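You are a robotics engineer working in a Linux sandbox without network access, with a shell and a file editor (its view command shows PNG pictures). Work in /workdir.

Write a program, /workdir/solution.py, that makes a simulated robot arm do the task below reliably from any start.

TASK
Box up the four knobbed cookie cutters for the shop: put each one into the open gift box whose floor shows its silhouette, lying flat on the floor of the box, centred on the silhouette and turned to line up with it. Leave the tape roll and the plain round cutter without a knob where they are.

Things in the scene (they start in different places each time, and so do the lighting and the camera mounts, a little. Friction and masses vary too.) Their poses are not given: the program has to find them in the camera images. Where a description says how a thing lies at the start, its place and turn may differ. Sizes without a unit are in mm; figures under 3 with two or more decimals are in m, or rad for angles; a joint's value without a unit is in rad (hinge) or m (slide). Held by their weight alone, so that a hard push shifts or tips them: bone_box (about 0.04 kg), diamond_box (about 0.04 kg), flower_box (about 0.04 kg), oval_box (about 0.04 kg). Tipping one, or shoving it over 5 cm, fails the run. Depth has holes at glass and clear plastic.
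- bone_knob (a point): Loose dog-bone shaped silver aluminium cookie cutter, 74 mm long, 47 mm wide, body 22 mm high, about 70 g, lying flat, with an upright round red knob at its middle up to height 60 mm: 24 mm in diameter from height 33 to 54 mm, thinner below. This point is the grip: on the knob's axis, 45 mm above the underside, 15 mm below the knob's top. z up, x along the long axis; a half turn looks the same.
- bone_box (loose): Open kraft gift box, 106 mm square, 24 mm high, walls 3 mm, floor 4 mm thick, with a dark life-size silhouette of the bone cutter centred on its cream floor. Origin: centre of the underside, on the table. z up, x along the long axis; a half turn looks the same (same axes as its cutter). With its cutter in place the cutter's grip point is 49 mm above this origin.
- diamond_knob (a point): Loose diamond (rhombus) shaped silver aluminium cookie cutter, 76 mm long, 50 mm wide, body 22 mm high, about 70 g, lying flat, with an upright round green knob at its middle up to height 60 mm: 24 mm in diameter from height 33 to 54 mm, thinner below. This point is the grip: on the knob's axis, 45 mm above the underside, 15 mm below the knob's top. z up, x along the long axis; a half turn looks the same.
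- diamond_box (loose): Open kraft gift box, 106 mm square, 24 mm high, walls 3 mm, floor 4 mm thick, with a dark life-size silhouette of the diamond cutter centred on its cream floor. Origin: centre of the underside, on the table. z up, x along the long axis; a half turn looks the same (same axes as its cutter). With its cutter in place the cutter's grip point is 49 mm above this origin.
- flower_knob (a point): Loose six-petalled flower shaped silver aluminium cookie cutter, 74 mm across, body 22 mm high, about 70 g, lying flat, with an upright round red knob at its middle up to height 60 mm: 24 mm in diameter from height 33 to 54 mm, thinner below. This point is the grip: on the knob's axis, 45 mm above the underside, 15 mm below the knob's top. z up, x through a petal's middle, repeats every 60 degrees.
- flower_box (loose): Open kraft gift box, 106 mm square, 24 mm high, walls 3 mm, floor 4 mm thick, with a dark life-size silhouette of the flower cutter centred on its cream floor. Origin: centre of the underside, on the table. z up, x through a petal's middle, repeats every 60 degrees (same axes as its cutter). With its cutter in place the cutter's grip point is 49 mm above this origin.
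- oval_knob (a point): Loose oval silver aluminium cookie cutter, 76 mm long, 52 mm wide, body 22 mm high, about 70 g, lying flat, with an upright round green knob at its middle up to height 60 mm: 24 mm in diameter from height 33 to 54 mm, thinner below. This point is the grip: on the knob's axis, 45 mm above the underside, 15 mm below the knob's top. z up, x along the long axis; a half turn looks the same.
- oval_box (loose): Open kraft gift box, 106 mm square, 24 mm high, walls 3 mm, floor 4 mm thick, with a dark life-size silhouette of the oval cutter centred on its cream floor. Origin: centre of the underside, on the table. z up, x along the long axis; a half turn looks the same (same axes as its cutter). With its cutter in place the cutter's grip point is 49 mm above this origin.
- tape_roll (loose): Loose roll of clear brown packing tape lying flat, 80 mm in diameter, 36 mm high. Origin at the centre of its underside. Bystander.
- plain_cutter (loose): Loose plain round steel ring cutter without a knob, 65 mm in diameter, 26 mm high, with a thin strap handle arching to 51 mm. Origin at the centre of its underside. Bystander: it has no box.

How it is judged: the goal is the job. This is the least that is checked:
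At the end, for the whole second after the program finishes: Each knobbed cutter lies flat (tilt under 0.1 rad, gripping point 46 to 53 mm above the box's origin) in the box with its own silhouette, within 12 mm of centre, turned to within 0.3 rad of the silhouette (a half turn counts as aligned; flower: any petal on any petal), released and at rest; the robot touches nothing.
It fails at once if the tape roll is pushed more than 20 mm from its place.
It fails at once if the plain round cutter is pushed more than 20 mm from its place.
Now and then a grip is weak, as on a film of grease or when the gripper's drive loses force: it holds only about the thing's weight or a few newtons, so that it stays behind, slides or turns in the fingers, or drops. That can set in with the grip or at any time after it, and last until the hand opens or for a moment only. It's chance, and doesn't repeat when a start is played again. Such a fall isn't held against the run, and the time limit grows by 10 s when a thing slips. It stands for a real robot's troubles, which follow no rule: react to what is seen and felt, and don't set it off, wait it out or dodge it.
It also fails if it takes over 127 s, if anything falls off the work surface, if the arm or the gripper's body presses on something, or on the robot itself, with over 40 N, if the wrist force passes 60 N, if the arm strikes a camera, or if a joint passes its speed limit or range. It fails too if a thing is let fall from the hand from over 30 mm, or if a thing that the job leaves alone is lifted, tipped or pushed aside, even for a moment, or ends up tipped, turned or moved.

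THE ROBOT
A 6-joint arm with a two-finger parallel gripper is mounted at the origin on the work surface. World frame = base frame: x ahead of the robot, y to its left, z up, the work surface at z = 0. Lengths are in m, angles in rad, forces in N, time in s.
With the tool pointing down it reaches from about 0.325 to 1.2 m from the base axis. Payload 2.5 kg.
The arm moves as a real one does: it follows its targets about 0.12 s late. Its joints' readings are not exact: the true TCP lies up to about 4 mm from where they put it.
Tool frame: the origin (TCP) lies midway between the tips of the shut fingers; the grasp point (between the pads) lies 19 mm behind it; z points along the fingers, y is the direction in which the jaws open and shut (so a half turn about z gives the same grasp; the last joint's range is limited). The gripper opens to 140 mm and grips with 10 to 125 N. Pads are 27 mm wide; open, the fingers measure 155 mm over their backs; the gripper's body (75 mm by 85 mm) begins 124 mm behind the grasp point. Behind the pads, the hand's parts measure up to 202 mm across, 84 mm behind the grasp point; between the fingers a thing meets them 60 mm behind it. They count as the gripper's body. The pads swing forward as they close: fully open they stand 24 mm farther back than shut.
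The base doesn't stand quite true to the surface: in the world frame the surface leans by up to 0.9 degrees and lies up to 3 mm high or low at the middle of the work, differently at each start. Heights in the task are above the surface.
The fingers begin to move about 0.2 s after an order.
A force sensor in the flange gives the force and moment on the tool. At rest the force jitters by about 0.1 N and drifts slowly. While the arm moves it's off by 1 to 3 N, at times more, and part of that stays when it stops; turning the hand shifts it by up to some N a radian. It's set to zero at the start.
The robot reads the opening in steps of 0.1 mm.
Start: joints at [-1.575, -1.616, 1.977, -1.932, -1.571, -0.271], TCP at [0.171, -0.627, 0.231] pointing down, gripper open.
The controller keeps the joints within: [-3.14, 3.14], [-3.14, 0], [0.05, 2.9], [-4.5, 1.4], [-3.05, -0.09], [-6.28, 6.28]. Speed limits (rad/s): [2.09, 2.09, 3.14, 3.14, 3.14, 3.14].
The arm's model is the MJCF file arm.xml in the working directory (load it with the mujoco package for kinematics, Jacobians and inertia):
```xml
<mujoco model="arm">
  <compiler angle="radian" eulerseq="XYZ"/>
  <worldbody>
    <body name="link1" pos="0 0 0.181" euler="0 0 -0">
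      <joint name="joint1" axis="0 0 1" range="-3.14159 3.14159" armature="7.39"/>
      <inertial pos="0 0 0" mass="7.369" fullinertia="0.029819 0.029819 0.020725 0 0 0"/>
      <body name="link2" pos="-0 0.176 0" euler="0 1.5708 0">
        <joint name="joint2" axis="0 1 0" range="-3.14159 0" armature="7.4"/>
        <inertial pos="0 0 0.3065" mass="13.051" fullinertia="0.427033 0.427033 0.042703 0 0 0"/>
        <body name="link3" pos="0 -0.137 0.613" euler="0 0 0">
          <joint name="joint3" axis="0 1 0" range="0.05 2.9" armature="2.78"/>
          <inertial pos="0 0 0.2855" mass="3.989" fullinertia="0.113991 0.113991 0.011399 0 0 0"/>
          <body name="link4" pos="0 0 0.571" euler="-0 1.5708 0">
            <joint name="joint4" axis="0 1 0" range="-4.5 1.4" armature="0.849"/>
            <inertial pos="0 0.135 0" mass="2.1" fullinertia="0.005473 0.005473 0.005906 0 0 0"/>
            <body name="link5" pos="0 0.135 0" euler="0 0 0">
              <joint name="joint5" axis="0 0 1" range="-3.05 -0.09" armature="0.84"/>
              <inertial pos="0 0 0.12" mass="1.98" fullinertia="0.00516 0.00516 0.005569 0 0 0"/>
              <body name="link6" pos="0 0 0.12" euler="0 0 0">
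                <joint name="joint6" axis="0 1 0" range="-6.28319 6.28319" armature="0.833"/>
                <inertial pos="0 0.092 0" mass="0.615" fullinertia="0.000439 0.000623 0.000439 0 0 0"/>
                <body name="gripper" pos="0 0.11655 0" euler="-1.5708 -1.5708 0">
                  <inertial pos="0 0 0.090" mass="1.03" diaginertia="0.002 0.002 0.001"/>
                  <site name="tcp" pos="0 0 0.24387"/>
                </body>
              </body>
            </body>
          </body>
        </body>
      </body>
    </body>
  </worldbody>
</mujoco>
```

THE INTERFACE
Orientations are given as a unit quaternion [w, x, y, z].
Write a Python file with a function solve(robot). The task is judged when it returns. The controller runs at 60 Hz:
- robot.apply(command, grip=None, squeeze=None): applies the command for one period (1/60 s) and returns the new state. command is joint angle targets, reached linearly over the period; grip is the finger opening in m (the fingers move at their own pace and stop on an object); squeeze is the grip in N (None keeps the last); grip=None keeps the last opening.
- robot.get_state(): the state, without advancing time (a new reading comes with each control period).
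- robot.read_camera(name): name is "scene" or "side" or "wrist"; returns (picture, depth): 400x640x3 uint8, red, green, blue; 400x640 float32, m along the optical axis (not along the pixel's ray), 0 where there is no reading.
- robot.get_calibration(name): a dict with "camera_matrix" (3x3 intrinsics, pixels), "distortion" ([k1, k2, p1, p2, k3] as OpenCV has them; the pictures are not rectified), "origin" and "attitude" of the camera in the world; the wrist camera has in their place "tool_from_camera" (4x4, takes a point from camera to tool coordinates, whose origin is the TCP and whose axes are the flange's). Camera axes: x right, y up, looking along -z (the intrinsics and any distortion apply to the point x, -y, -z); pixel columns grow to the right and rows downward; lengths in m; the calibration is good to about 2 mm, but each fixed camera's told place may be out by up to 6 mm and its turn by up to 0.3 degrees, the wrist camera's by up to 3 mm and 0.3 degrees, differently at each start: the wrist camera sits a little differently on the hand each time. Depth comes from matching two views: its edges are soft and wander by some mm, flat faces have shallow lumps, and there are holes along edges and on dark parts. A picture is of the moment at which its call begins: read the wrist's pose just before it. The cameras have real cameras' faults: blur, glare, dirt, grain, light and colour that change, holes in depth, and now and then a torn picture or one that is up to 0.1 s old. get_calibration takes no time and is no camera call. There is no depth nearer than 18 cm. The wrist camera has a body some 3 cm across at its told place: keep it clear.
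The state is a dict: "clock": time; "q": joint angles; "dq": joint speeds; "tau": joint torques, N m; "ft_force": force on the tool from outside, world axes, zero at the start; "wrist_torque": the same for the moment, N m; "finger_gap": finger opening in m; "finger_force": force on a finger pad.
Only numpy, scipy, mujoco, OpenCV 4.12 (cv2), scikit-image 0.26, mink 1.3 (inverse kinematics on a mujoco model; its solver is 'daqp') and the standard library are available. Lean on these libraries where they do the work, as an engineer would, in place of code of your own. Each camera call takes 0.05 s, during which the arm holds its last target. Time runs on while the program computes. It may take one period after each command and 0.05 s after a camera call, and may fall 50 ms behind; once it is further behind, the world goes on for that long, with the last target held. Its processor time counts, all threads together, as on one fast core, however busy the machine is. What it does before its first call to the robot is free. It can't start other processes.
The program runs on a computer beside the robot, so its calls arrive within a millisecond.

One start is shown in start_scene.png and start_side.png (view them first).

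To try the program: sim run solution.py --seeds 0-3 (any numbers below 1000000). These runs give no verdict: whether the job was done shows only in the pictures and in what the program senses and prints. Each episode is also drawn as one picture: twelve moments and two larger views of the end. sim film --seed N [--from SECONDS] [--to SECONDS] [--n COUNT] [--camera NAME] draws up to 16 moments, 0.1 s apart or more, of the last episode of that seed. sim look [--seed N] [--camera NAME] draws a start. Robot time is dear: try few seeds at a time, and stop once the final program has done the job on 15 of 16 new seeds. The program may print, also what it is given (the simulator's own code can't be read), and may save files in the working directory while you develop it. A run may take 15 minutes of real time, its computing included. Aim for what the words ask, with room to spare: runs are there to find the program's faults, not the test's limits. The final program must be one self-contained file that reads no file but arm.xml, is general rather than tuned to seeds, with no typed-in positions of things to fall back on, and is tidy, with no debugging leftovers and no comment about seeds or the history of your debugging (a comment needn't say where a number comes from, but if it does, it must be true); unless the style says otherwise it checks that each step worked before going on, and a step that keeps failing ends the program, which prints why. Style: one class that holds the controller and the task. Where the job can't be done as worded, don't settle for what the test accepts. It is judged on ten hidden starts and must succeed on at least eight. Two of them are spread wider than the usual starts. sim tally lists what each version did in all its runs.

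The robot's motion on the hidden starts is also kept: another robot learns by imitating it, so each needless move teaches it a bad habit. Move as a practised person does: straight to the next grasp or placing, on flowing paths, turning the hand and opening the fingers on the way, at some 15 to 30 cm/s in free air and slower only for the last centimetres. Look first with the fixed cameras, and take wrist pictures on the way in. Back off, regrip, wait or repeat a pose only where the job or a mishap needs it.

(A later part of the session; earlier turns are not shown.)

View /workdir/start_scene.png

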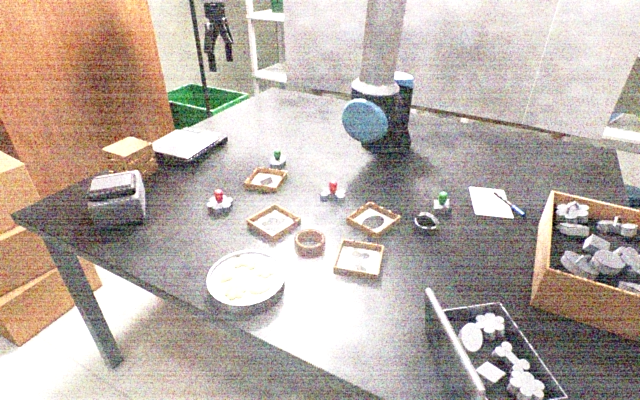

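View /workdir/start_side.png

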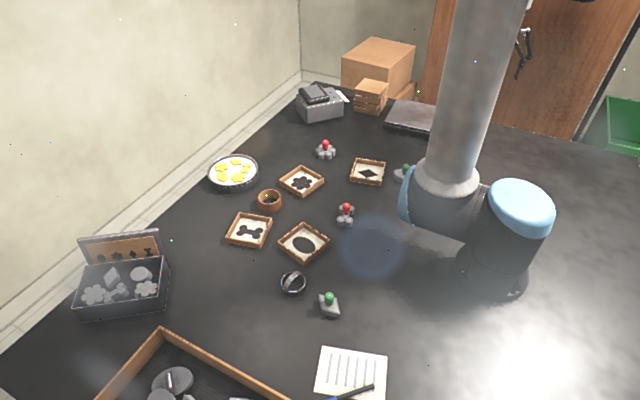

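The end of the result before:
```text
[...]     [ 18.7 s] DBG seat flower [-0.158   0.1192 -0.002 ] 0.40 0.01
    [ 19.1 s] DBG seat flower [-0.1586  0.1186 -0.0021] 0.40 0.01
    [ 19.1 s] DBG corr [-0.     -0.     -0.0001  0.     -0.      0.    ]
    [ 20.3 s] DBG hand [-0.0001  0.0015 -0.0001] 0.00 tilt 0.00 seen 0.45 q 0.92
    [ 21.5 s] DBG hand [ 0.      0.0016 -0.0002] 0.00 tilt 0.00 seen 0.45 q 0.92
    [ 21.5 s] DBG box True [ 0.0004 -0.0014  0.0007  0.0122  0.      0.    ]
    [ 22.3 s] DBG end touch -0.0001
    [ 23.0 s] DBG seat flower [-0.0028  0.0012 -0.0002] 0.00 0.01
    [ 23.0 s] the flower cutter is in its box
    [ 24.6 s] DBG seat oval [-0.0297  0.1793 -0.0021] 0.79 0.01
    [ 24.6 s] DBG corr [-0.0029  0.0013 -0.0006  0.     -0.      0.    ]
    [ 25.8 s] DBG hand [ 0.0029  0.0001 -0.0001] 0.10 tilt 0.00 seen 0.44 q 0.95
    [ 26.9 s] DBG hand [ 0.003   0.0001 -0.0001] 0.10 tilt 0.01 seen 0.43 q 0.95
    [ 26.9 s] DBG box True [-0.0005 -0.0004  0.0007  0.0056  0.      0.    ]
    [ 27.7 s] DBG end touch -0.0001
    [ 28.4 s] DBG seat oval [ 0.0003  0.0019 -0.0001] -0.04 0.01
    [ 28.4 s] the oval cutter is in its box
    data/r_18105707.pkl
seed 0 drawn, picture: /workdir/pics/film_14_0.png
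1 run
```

```bash
cd /workdir; cat > lg.py <<'E'
import pickle,sys,numpy as np,mujoco
np.set_printoptions(precision=4,suppress=True,linewidth=170)
m=mujoco.MjModel.from_xml_path('arm.xml');dd=mujoco.MjData(m)
def fk(q): dd.qpos[:]=q;mujoco.mj_kinematics(m,dd);return dd.site_xpos[0].copy()
if __name__=='__main__':
  d=pickle.load(open(sys.argv[1],'rb'));a,b=map(float,sys.argv[2:4]);st=int(sys.argv[4]) if len(sys.argv)>4 else 2
  for c,g,s in [l for l in d['log'] if a<=l[2]['clock']<=b][::st]:
    print('%.2f'%s['clock'],fk(s['q']),'%.4f'%fk(c)[2],g,'%.4f %.1f'%(s['finger_gap'],s['finger_force']),s['ft_force'].round(1))
E
cat > sh.py <<'E'
import pickle,sys,numpy as np,cv2
d=pickle.load(open(sys.argv[1],'rb'));a,b=map(float,sys.argv[2:4]);t=[]
for n,s,im,dp in d['shots']:
    if a<=s['clock']<=b:
        im=im[...,::-1].copy();cv2.putText(im,'%.1f'%s['clock'],(5,25),0,.8,(0,255,255),2)
        t.append(im)
        if len(sys.argv)>4:
            hh=cv2.applyColorMap((np.clip((dp-.19)/.2,0,1)*255).astype('u1'),cv2.COLORMAP_TURBO);hh[dp==0]=0;t.append(hh)
n=2 if len(t)<=8 else 3
while len(t)%n:t.append(t[0]*0)
cv2.imwrite('a.png',np.vstack([np.hstack(t[i:i+n]) for i in range(0,len(t),n)]))
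E
python lg.py data/r_18105707.pkl 8.9 10.1; python lg.py data/r_18105707.pkl 3.0 6.9; python sh.py data/r_18105707.pkl 2 7 d
```

View /workdir/a.png

View /workdir/pics/film_14_0.png

```text
8.90 [0.5555 0.0752 0.1246] 0.1138 0.06 0.0600 0.0 [-6.4 -1.5  0.6]
8.93 [0.5555 0.0778 0.1218] 0.1082 0.06 0.0600 0.0 [-8.5 -0.7  1.7]
8.97 [0.5555 0.0796 0.1182] 0.1021 0.06 0.0600 0.0 [-7.1 -2.4  2.5]
9.05 [0.5552 0.0817 0.1067] 0.0959 0.06 0.0600 0.0 [-7.5 -2.1 -2. ]
9.08 [0.5549 0.082  0.103 ] 0.0899 0.06 0.0600 0.0 [-8.2 -1.9  1. ]
9.12 [0.555  0.0822 0.0994] 0.0841 0.06 0.0600 0.0 [-7.1 -2.1  1.8]
9.15 [0.5552 0.0822 0.0951] 0.0784 0.06 0.0600 0.0 [-5.6 -0.9  1.6]
9.18 [0.5555 0.0822 0.0903] 0.0727 0.06 0.0600 0.0 [-6.5 -2.1  1.5]
9.22 [0.5558 0.0822 0.085 ] 0.0670 0.06 0.0600 0.0 [-7.3 -2.6 -0.4]
9.25 [0.556  0.0821 0.0795] 0.0613 0.06 0.0600 0.0 [-6.2 -1.6  0.8]
9.28 [0.5563 0.0821 0.0739] 0.0557 0.06 0.0600 0.0 [-5.7 -1.9  0.5]
9.32 [0.5565 0.082  0.0683] 0.0503 0.06 0.0600 0.0 [-6.1 -1.  -0.1]
9.35 [0.5566 0.082  0.0626] 0.0453 0.06 0.0600 0.0 [-4.9 -1.5 -0.7]
9.38 [0.5567 0.082  0.0572] 0.0412 0.06 0.0600 0.0 [-6.3 -1.6 -0.3]
9.42 [0.5566 0.082  0.0519] 0.0382 0.06 0.0600 0.0 [-6.5 -2.2 -0.2]
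9.45 [0.5566 0.082  0.0473] 0.0362 0.0 0.0600 0.0 [-6.2 -1.4 -0.2]
9.48 [0.5566 0.082  0.0433] 0.0353 0.0 0.0600 0.0 [-5.7 -1.8 -0.9]
9.52 [0.5564 0.082  0.0402] 0.0350 0.0 0.0600 0.0 [-6.7 -1.5 -1.9]
9.55 [0.5563 0.082  0.0381] 0.0350 0.0 0.0600 0.0 [-6.5 -1.5 -1.2]
9.58 [0.5563 0.082  0.0366] 0.0350 0.0 0.0600 0.0 [-6.8 -1.5 -0.4]
9.62 [0.5563 0.082  0.0358] 0.0350 0.0 0.0600 0.0 [-6.1 -1.8 -0.1]
9.65 [0.5564 0.082  0.0354] 0.0350 0.0 0.0541 0.0 [-6.6 -2.5  0.2]
9.68 [0.5565 0.082  0.0351] 0.0350 0.0 0.0460 0.0 [-6.5 -2.3  0.1]
9.72 [0.5565 0.082  0.035 ] 0.0350 0.0 0.0376 0.0 [-6.9 -2.3 -0. ]
9.75 [0.5566 0.082  0.035 ] 0.0350 0.0 0.0293 0.0 [-6.9 -2.6  0.2]
9.78 [0.5566 0.082  0.035 ] 0.0350 0.0 0.0215 31.0 [-14.1  -1.5  25.3]
9.82 [0.5569 0.0819 0.0352] 0.0352 0.06 0.0214 34.5 [-7.2 -1.9  3.4]
9.85 [0.5569 0.0819 0.0352] 0.0354 0.06 0.0214 34.4 [-6.7 -1.9  3.4]
9.88 [0.5569 0.0819 0.0352] 0.0360 0.06 0.0214 34.2 [-6.3 -2.2  0.5]
9.92 [0.5568 0.082  0.0353] 0.0375 0.06 0.0214 34.1 [-6.5 -2.  -0.5]
9.95 [0.5567 0.082  0.0357] 0.0399 0.06 0.0214 34.1 [-6.5 -2.1 -1. ]
9.98 [0.5566 0.082  0.0366] 0.0434 0.06 0.0214 34.1 [-7.  -1.9 -2.1]
10.02 [0.5565 0.082  0.0382] 0.0481 0.06 0.0237 0.7 [-7.7 -1.3 -2.7]
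10.05 [0.5565 0.082  0.0406] 0.0538 0.06 0.0313 0.0 [-6.8 -0.  -2.3]
10.08 [0.5564 0.082  0.044 ] 0.0603 0.06 0.0396 0.0 [-5.9 -0.1 -2. ]
3.03 [ 0.5158 -0.1839  0.104 ] 0.0932 0.06 0.0600 0.0 [-2.1 -0.3 -1.1]
3.07 [ 0.5158 -0.1836  0.1003] 0.0872 0.06 0.0600 0.0 [-2.7  0.9  0.2]
3.10 [ 0.5159 -0.1835  0.0966] 0.0815 0.06 0.0600 0.0 [-2.7  1.3  1.6]
3.13 [ 0.5163 -0.1836  0.0923] 0.0758 0.06 0.0600 0.0 [-3.9 -0.4  0.7]
3.17 [ 0.5168 -0.1838  0.0875] 0.0703 0.06 0.0600 0.0 [-4.1  0.4 -0.3]
3.20 [ 0.5174 -0.184   0.0823] 0.0646 0.06 0.0600 0.0 [-4.4 -0.4  0.3]
3.23 [ 0.5182 -0.1843  0.0769] 0.0589 0.06 0.0600 0.0 [-2.8 -0.6 -0.3]
3.27 [ 0.5189 -0.1847  0.0714] 0.0533 0.06 0.0600 0.0 [-2.9  0.   1.4]
3.30 [ 0.5195 -0.1849  0.0659] 0.0479 0.06 0.0600 0.0 [-3.3 -0.4 -0.8]
3.33 [ 0.5199 -0.1851  0.0603] 0.0430 0.06 0.0600 0.0 [-2.8 -0.3 -0.5]
3.37 [ 0.5201 -0.1852  0.0548] 0.0389 0.06 0.0600 0.0 [-3.7 -1.8 -0.4]
3.40 [ 0.5201 -0.1852  0.0496] 0.0358 0.06 0.0600 0.0 [-4.4 -0.3  0.1]
3.43 [ 0.5201 -0.1851  0.0449] 0.0339 0.0 0.0600 0.0 [-3.9  0.1 -0.6]
3.47 [ 0.5201 -0.1851  0.041 ] 0.0329 0.0 0.0600 0.0 [-4.2  1.  -0.7]
3.50 [ 0.52   -0.185   0.0379] 0.0326 0.0 0.0600 0.0 [-3.3  1.1 -1.7]
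3.53 [ 0.52   -0.185   0.0357] 0.0326 0.0 0.0600 0.0 [-3.2  1.  -2. ]
3.57 [ 0.5199 -0.185   0.0343] 0.0326 0.0 0.0600 0.0 [-3.8 -0.4 -0.9]
3.60 [ 0.52   -0.185   0.0335] 0.0326 0.0 0.0600 0.0 [-4.1  0.3 -1.3]
3.63 [ 0.52  -0.185  0.033] 0.0326 0.0 0.0541 0.0 [-3.9 -0.4 -1.6]
3.67 [ 0.5201 -0.1851  0.0328] 0.0326 0.0 0.0460 0.0 [-3.5 -0.2 -0.9]
3.70 [ 0.5201 -0.1851  0.0327] 0.0326 0.0 0.0376 0.0 [-3.6  0.  -0.7]
3.73 [ 0.5202 -0.1851  0.0326] 0.0326 0.0 0.0293 0.0 [-3.5  0.1 -0.9]
3.77 [ 0.5202 -0.1852  0.0326] 0.0326 0.0 0.0215 31.3 [-9.3  3.5 24.4]
3.80 [ 0.5204 -0.1853  0.0328] 0.0327 0.0 0.0214 34.5 [-4.2  0.2  2.3]
3.83 [ 0.5204 -0.1853  0.0328] 0.0330 0.0 0.0214 34.5 [-4.  -0.4  2.6]
3.87 [ 0.5204 -0.1853  0.0329] 0.0340 0.0 0.0214 34.2 [-3.2 -0.6 -0.7]
3.90 [ 0.5202 -0.1852  0.033 ] 0.0359 0.0 0.0214 34.2 [-3.4 -0.7 -2.3]
3.93 [ 0.5201 -0.1851  0.0335] 0.0388 0.0 0.0214 34.2 [-4.2  0.3 -2.9]
3.97 [ 0.52   -0.185   0.0347] 0.0428 0.0 0.0214 34.1 [-3.9  0.  -3. ]
4.00 [ 0.5199 -0.185   0.0366] 0.0480 0.0 0.0214 34.1 [-4.7  1.1 -2.9]
4.03 [ 0.5199 -0.1849  0.0394] 0.0541 0.0 0.0214 34.1 [-4.3  0.9 -2.5]
4.07 [ 0.5198 -0.1849  0.0433] 0.0610 0.0 0.0214 34.1 [-3.6  0.1 -1.8]
4.10 [ 0.5198 -0.1849  0.0481] 0.0685 0.0 0.0214 34.1 [-3.2 -0.7 -3.2]
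4.13 [ 0.5199 -0.1849  0.0538] 0.0763 0.0 0.0214 34.1 [-3.  -2.7 -2.9]
4.17 [ 0.5199 -0.185   0.0603] 0.0840 0.0 0.0214 34.2 [-4.  -1.1 -2.8]
4.25 [ 0.5204 -0.1853  0.0773] 0.0912 0.0 0.0214 34.2 [-2.6 -0.9  2.5]
4.28 [ 0.5207 -0.1855  0.0822] 0.0978 0.0 0.0214 34.2 [-3.2 -0.1 -1.8]
4.32 [ 0.5205 -0.1854  0.0867] 0.1035 0.0 0.0214 34.2 [-3.9  0.8 -2.9]
4.35 [ 0.5203 -0.1854  0.0916] 0.1081 0.0 0.0214 34.2 [-3.8 -0.8 -3.6]
4.38 [ 0.5204 -0.1857  0.0967] 0.1116 0.0 0.0214 34.2 [-5.4  1.3 -1.8]
4.42 [ 0.5206 -0.1864  0.1016] 0.1140 0.0 0.0214 34.2 [-4.6  1.9 -0.7]
4.45 [ 0.521  -0.1877  0.1059] 0.1154 0.0 0.0214 34.2 [-2.9  1.6 -1.3]
4.48 [ 0.5216 -0.1896  0.1094] 0.1161 0.0 0.0214 34.2 [-4.   2.6 -0.3]
4.52 [ 0.5224 -0.1923  0.112 ] 0.1162 0.0 0.0214 34.2 [-3.7  1.7 -0.7]
4.55 [ 0.5234 -0.1959  0.1138] 0.1162 0.0 0.0214 34.2 [-2.4  3.3 -1.3]
4.58 [ 0.5245 -0.2002  0.1149] 0.1162 0.0 0.0214 34.2 [-2.9  1.6 -0.8]
4.62 [ 0.5259 -0.2055  0.1155] 0.1162 0.0 0.0214 34.2 [-3.6  1.2 -0.8]
4.65 [ 0.5275 -0.2115  0.1159] 0.1161 0.0 0.0214 34.2 [-1.7  1.6 -1.6]
4.68 [ 0.5293 -0.218   0.1161] 0.1161 0.0 0.0214 34.2 [-3.1 -1.4  0. ]
4.72 [ 0.5312 -0.2251  0.1161] 0.1161 0.0 0.0214 34.2 [-2.5  0.3 -0.9]
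4.75 [ 0.5331 -0.2325  0.1162] 0.1161 0.0 0.0214 34.2 [-2.2 -0.9 -0.2]
4.78 [ 0.5351 -0.24    0.1162] 0.1160 0.0 0.0214 34.2 [-2.3  0.1 -1.7]
4.82 [ 0.5372 -0.2477  0.1161] 0.1160 0.0 0.0214 34.2 [-0.4  0.2 -2. ]
4.85 [ 0.5393 -0.2554  0.1161] 0.1160 0.0 0.0214 34.2 [-0.2 -1.  -2.2]
4.88 [ 0.5413 -0.2631  0.1161] 0.1159 0.0 0.0214 34.2 [ 0.7 -0.5 -0.1]
4.92 [ 0.5434 -0.2709  0.1161] 0.1159 0.0 0.0214 34.2 [ 1.4  0.7 -0.6]
4.95 [ 0.5455 -0.2787  0.116 ] 0.1159 0.0 0.0214 34.2 [ 1.4  0.4 -1.3]
4.98 [ 0.5475 -0.2864  0.116 ] 0.1159 0.0 0.0214 34.2 [ 2.6 -0.4  0.1]
5.02 [ 0.5496 -0.2942  0.116 ] 0.1158 0.0 0.0214 34.2 [ 2.  -0.8 -1.5]
5.05 [ 0.5517 -0.302   0.1159] 0.1158 0.0 0.0214 34.2 [ 1.2 -0.8 -2. ]
5.08 [ 0.5537 -0.3096  0.1159] 0.1158 0.0 0.0214 34.2 [ 1.7 -0.3 -3. ]
5.12 [ 0.5557 -0.317   0.1159] 0.1158 0.0 0.0214 34.2 [ 0.6 -1.  -1.9]
5.15 [ 0.5575 -0.324   0.1158] 0.1155 0.0 0.0214 34.2 [-0.9 -2.2 -2.5]
5.18 [ 0.5593 -0.3304  0.1158] 0.1146 0.0 0.0214 34.2 [ 2.1 -4.3 -2. ]
5.22 [ 0.5608 -0.3362  0.1156] 0.1128 0.0 0.0214 34.2 [ 4.5 -3.4  0. ]
5.25 [ 0.5621 -0.3411  0.1151] 0.1100 0.0 0.0214 34.2 [ 2.7 -5.1  0.2]
5.28 [ 0.5632 -0.3453  0.114 ] 0.1060 0.0 0.0214 34.2 [ 4.1 -3.1 -0.7]
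5.32 [ 0.5641 -0.3485  0.1121] 0.1011 0.0 0.0214 34.2 [ 3.9 -2.5 -1.6]
5.35 [ 0.5648 -0.3509  0.1093] 0.0955 0.0 0.0214 34.2 [ 3.6 -2.1  2.1]
5.38 [ 0.5652 -0.3525  0.1056] 0.0897 0.0 0.0214 34.2 [ 3.6 -1.5  0.9]
5.47 [ 0.5653 -0.3539  0.0951] 0.0840 0.0 0.0214 34.2 [ 2.3 -1.3 -2. ]
5.50 [ 0.5654 -0.3541  0.0917] 0.0784 0.0 0.0214 34.2 [ 2.5 -2.2 -0.5]
5.53 [ 0.5655 -0.3544  0.0881] 0.0729 0.0 0.0214 34.2 [ 3.7 -2.3  0.6]
5.57 [ 0.5657 -0.3547  0.0837] 0.0674 0.0 0.0214 34.2 [ 2.7 -2.5  0.7]
5.60 [ 0.5658 -0.3549  0.0789] 0.0620 0.0 0.0214 34.2 [ 2.7 -1.1  0.4]
5.63 [ 0.5658 -0.3551  0.0737] 0.0568 0.0 0.0214 34.2 [ 2.1 -0.9 -0.6]
5.67 [ 0.5658 -0.3554  0.0684] 0.0520 0.0 0.0214 34.2 [ 5.1 -1.8  0.5]
5.70 [ 0.5658 -0.3556  0.0632] 0.0478 0.0 0.0214 34.2 [ 3.5 -2.3 -0.9]
5.73 [ 0.5659 -0.3558  0.0582] 0.0444 0.0 0.0214 34.2 [ 4.5 -2.6  0.9]
5.77 [ 0.5659 -0.3559  0.0536] 0.0419 0.0 0.0214 34.2 [ 3.6 -2.1 -1.5]
5.80 [ 0.5658 -0.3559  0.0496] 0.0402 0.0 0.0214 34.2 [ 3.4 -1.6 -1.9]
5.83 [ 0.5657 -0.3559  0.0462] 0.0392 0.0 0.0214 34.2 [ 3.8 -1.9 -2.5]
5.87 [ 0.5656 -0.3558  0.0434] 0.0385 0.0 0.0214 34.2 [ 4.1 -2.2 -1.3]
5.90 [ 0.5656 -0.3558  0.0415] 0.0378 0.0 0.0214 34.2 [ 3.3 -3.  -0.9]
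5.93 [ 0.5656 -0.3558  0.04  ] 0.0372 0.0 0.0214 34.2 [ 4.1 -1.6 -1.2]
5.97 [ 0.5657 -0.3559  0.0389] 0.0365 0.0 0.0214 34.2 [ 3.9 -2.5 -0.2]
6.00 [ 0.5657 -0.3559  0.0381] 0.0358 0.0 0.0214 34.2 [ 4.3 -1.2 -0.5]
6.03 [ 0.5658 -0.356   0.0373] 0.0352 0.0 0.0214 34.2 [ 3.6 -1.3 -0.9]
6.07 [ 0.5658 -0.356   0.0366] 0.0345 0.0 0.0214 34.2 [ 3.5 -0.9 -0.6]
6.10 [ 0.5658 -0.356   0.0359] 0.0338 0.0 0.0214 34.2 [ 3.5 -0.5 -1.1]
6.13 [ 0.5659 -0.356   0.0353] 0.0332 0.0 0.0214 35.2 [4.3 0.2 9.7]
6.17 [ 0.5662 -0.3563  0.0351] 0.0353 0.06 0.0214 36.5 [-1.6  5.3 25.4]
6.20 [ 0.5663 -0.3564  0.0352] 0.0353 0.06 0.0214 35.2 [ 2.1  1.1 11.4]
6.23 [ 0.5662 -0.3564  0.0353] 0.0353 0.06 0.0214 34.8 [ 2.7 -0.3  6.1]
6.27 [ 0.5662 -0.3563  0.0354] 0.0353 0.06 0.0214 34.5 [ 3.4 -1.3  3.3]
6.30 [ 0.5661 -0.3563  0.0354] 0.0353 0.06 0.0214 34.4 [ 3.8 -1.3  2.2]
6.33 [ 0.5661 -0.3562  0.0354] 0.0353 0.06 0.0214 34.4 [ 4.3 -1.4  1.6]
6.37 [ 0.566  -0.3562  0.0354] 0.0353 0.06 0.0273 0.0 [ 3.6 -1.6 -0.5]
6.40 [ 0.5659 -0.3561  0.0353] 0.0353 0.06 0.0354 0.0 [ 3.7 -1.7 -0.4]
6.43 [ 0.5659 -0.3561  0.0353] 0.0353 0.06 0.0437 0.0 [ 3.6 -1.6 -0.1]
6.47 [ 0.5659 -0.356   0.0353] 0.0357 0.06 0.0520 0.0 [ 3.5 -1.5  0.1]
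6.50 [ 0.5659 -0.356   0.0353] 0.0367 0.06 0.0588 0.0 [ 3.7 -1.4 -0.4]
6.53 [ 0.5658 -0.356   0.0355] 0.0385 0.06 0.0599 0.0 [ 3.5 -2.  -0.6]
6.57 [ 0.5658 -0.3559  0.0361] 0.0413 0.06 0.0600 0.0 [ 3.  -2.2 -1.7]
6.60 [ 0.5657 -0.3559  0.0373] 0.0453 0.06 0.0600 0.0 [ 3.3 -2.2 -1.4]
6.63 [ 0.5657 -0.3558  0.0392] 0.0504 0.06 0.0600 0.0 [ 3.1 -1.3 -1.8]
6.67 [ 0.5656 -0.3558  0.042 ] 0.0565 0.06 0.0600 0.0 [ 4.3 -1.4 -2.4]
6.70 [ 0.5656 -0.3557  0.0458] 0.0635 0.06 0.0600 0.0 [ 5.2 -1.4 -1.8]
6.73 [ 0.5656 -0.3557  0.0506] 0.0711 0.06 0.0600 0.0 [ 3.2 -2.6 -2. ]
6.77 [ 0.5656 -0.3558  0.0563] 0.0790 0.06 0.0600 0.0 [ 3.  -2.6 -2.9]
6.80 [ 0.5656 -0.3558  0.0628] 0.0869 0.06 0.0600 0.0 [ 2.5 -1.9 -2.2]
6.83 [ 0.5657 -0.3559  0.0699] 0.0945 0.06 0.0600 0.0 [ 4.  -2.4 -1.2]
6.87 [ 0.5658 -0.356   0.0774] 0.1015 0.06 0.0600 0.0 [ 3.1 -0.9  0.7]
```

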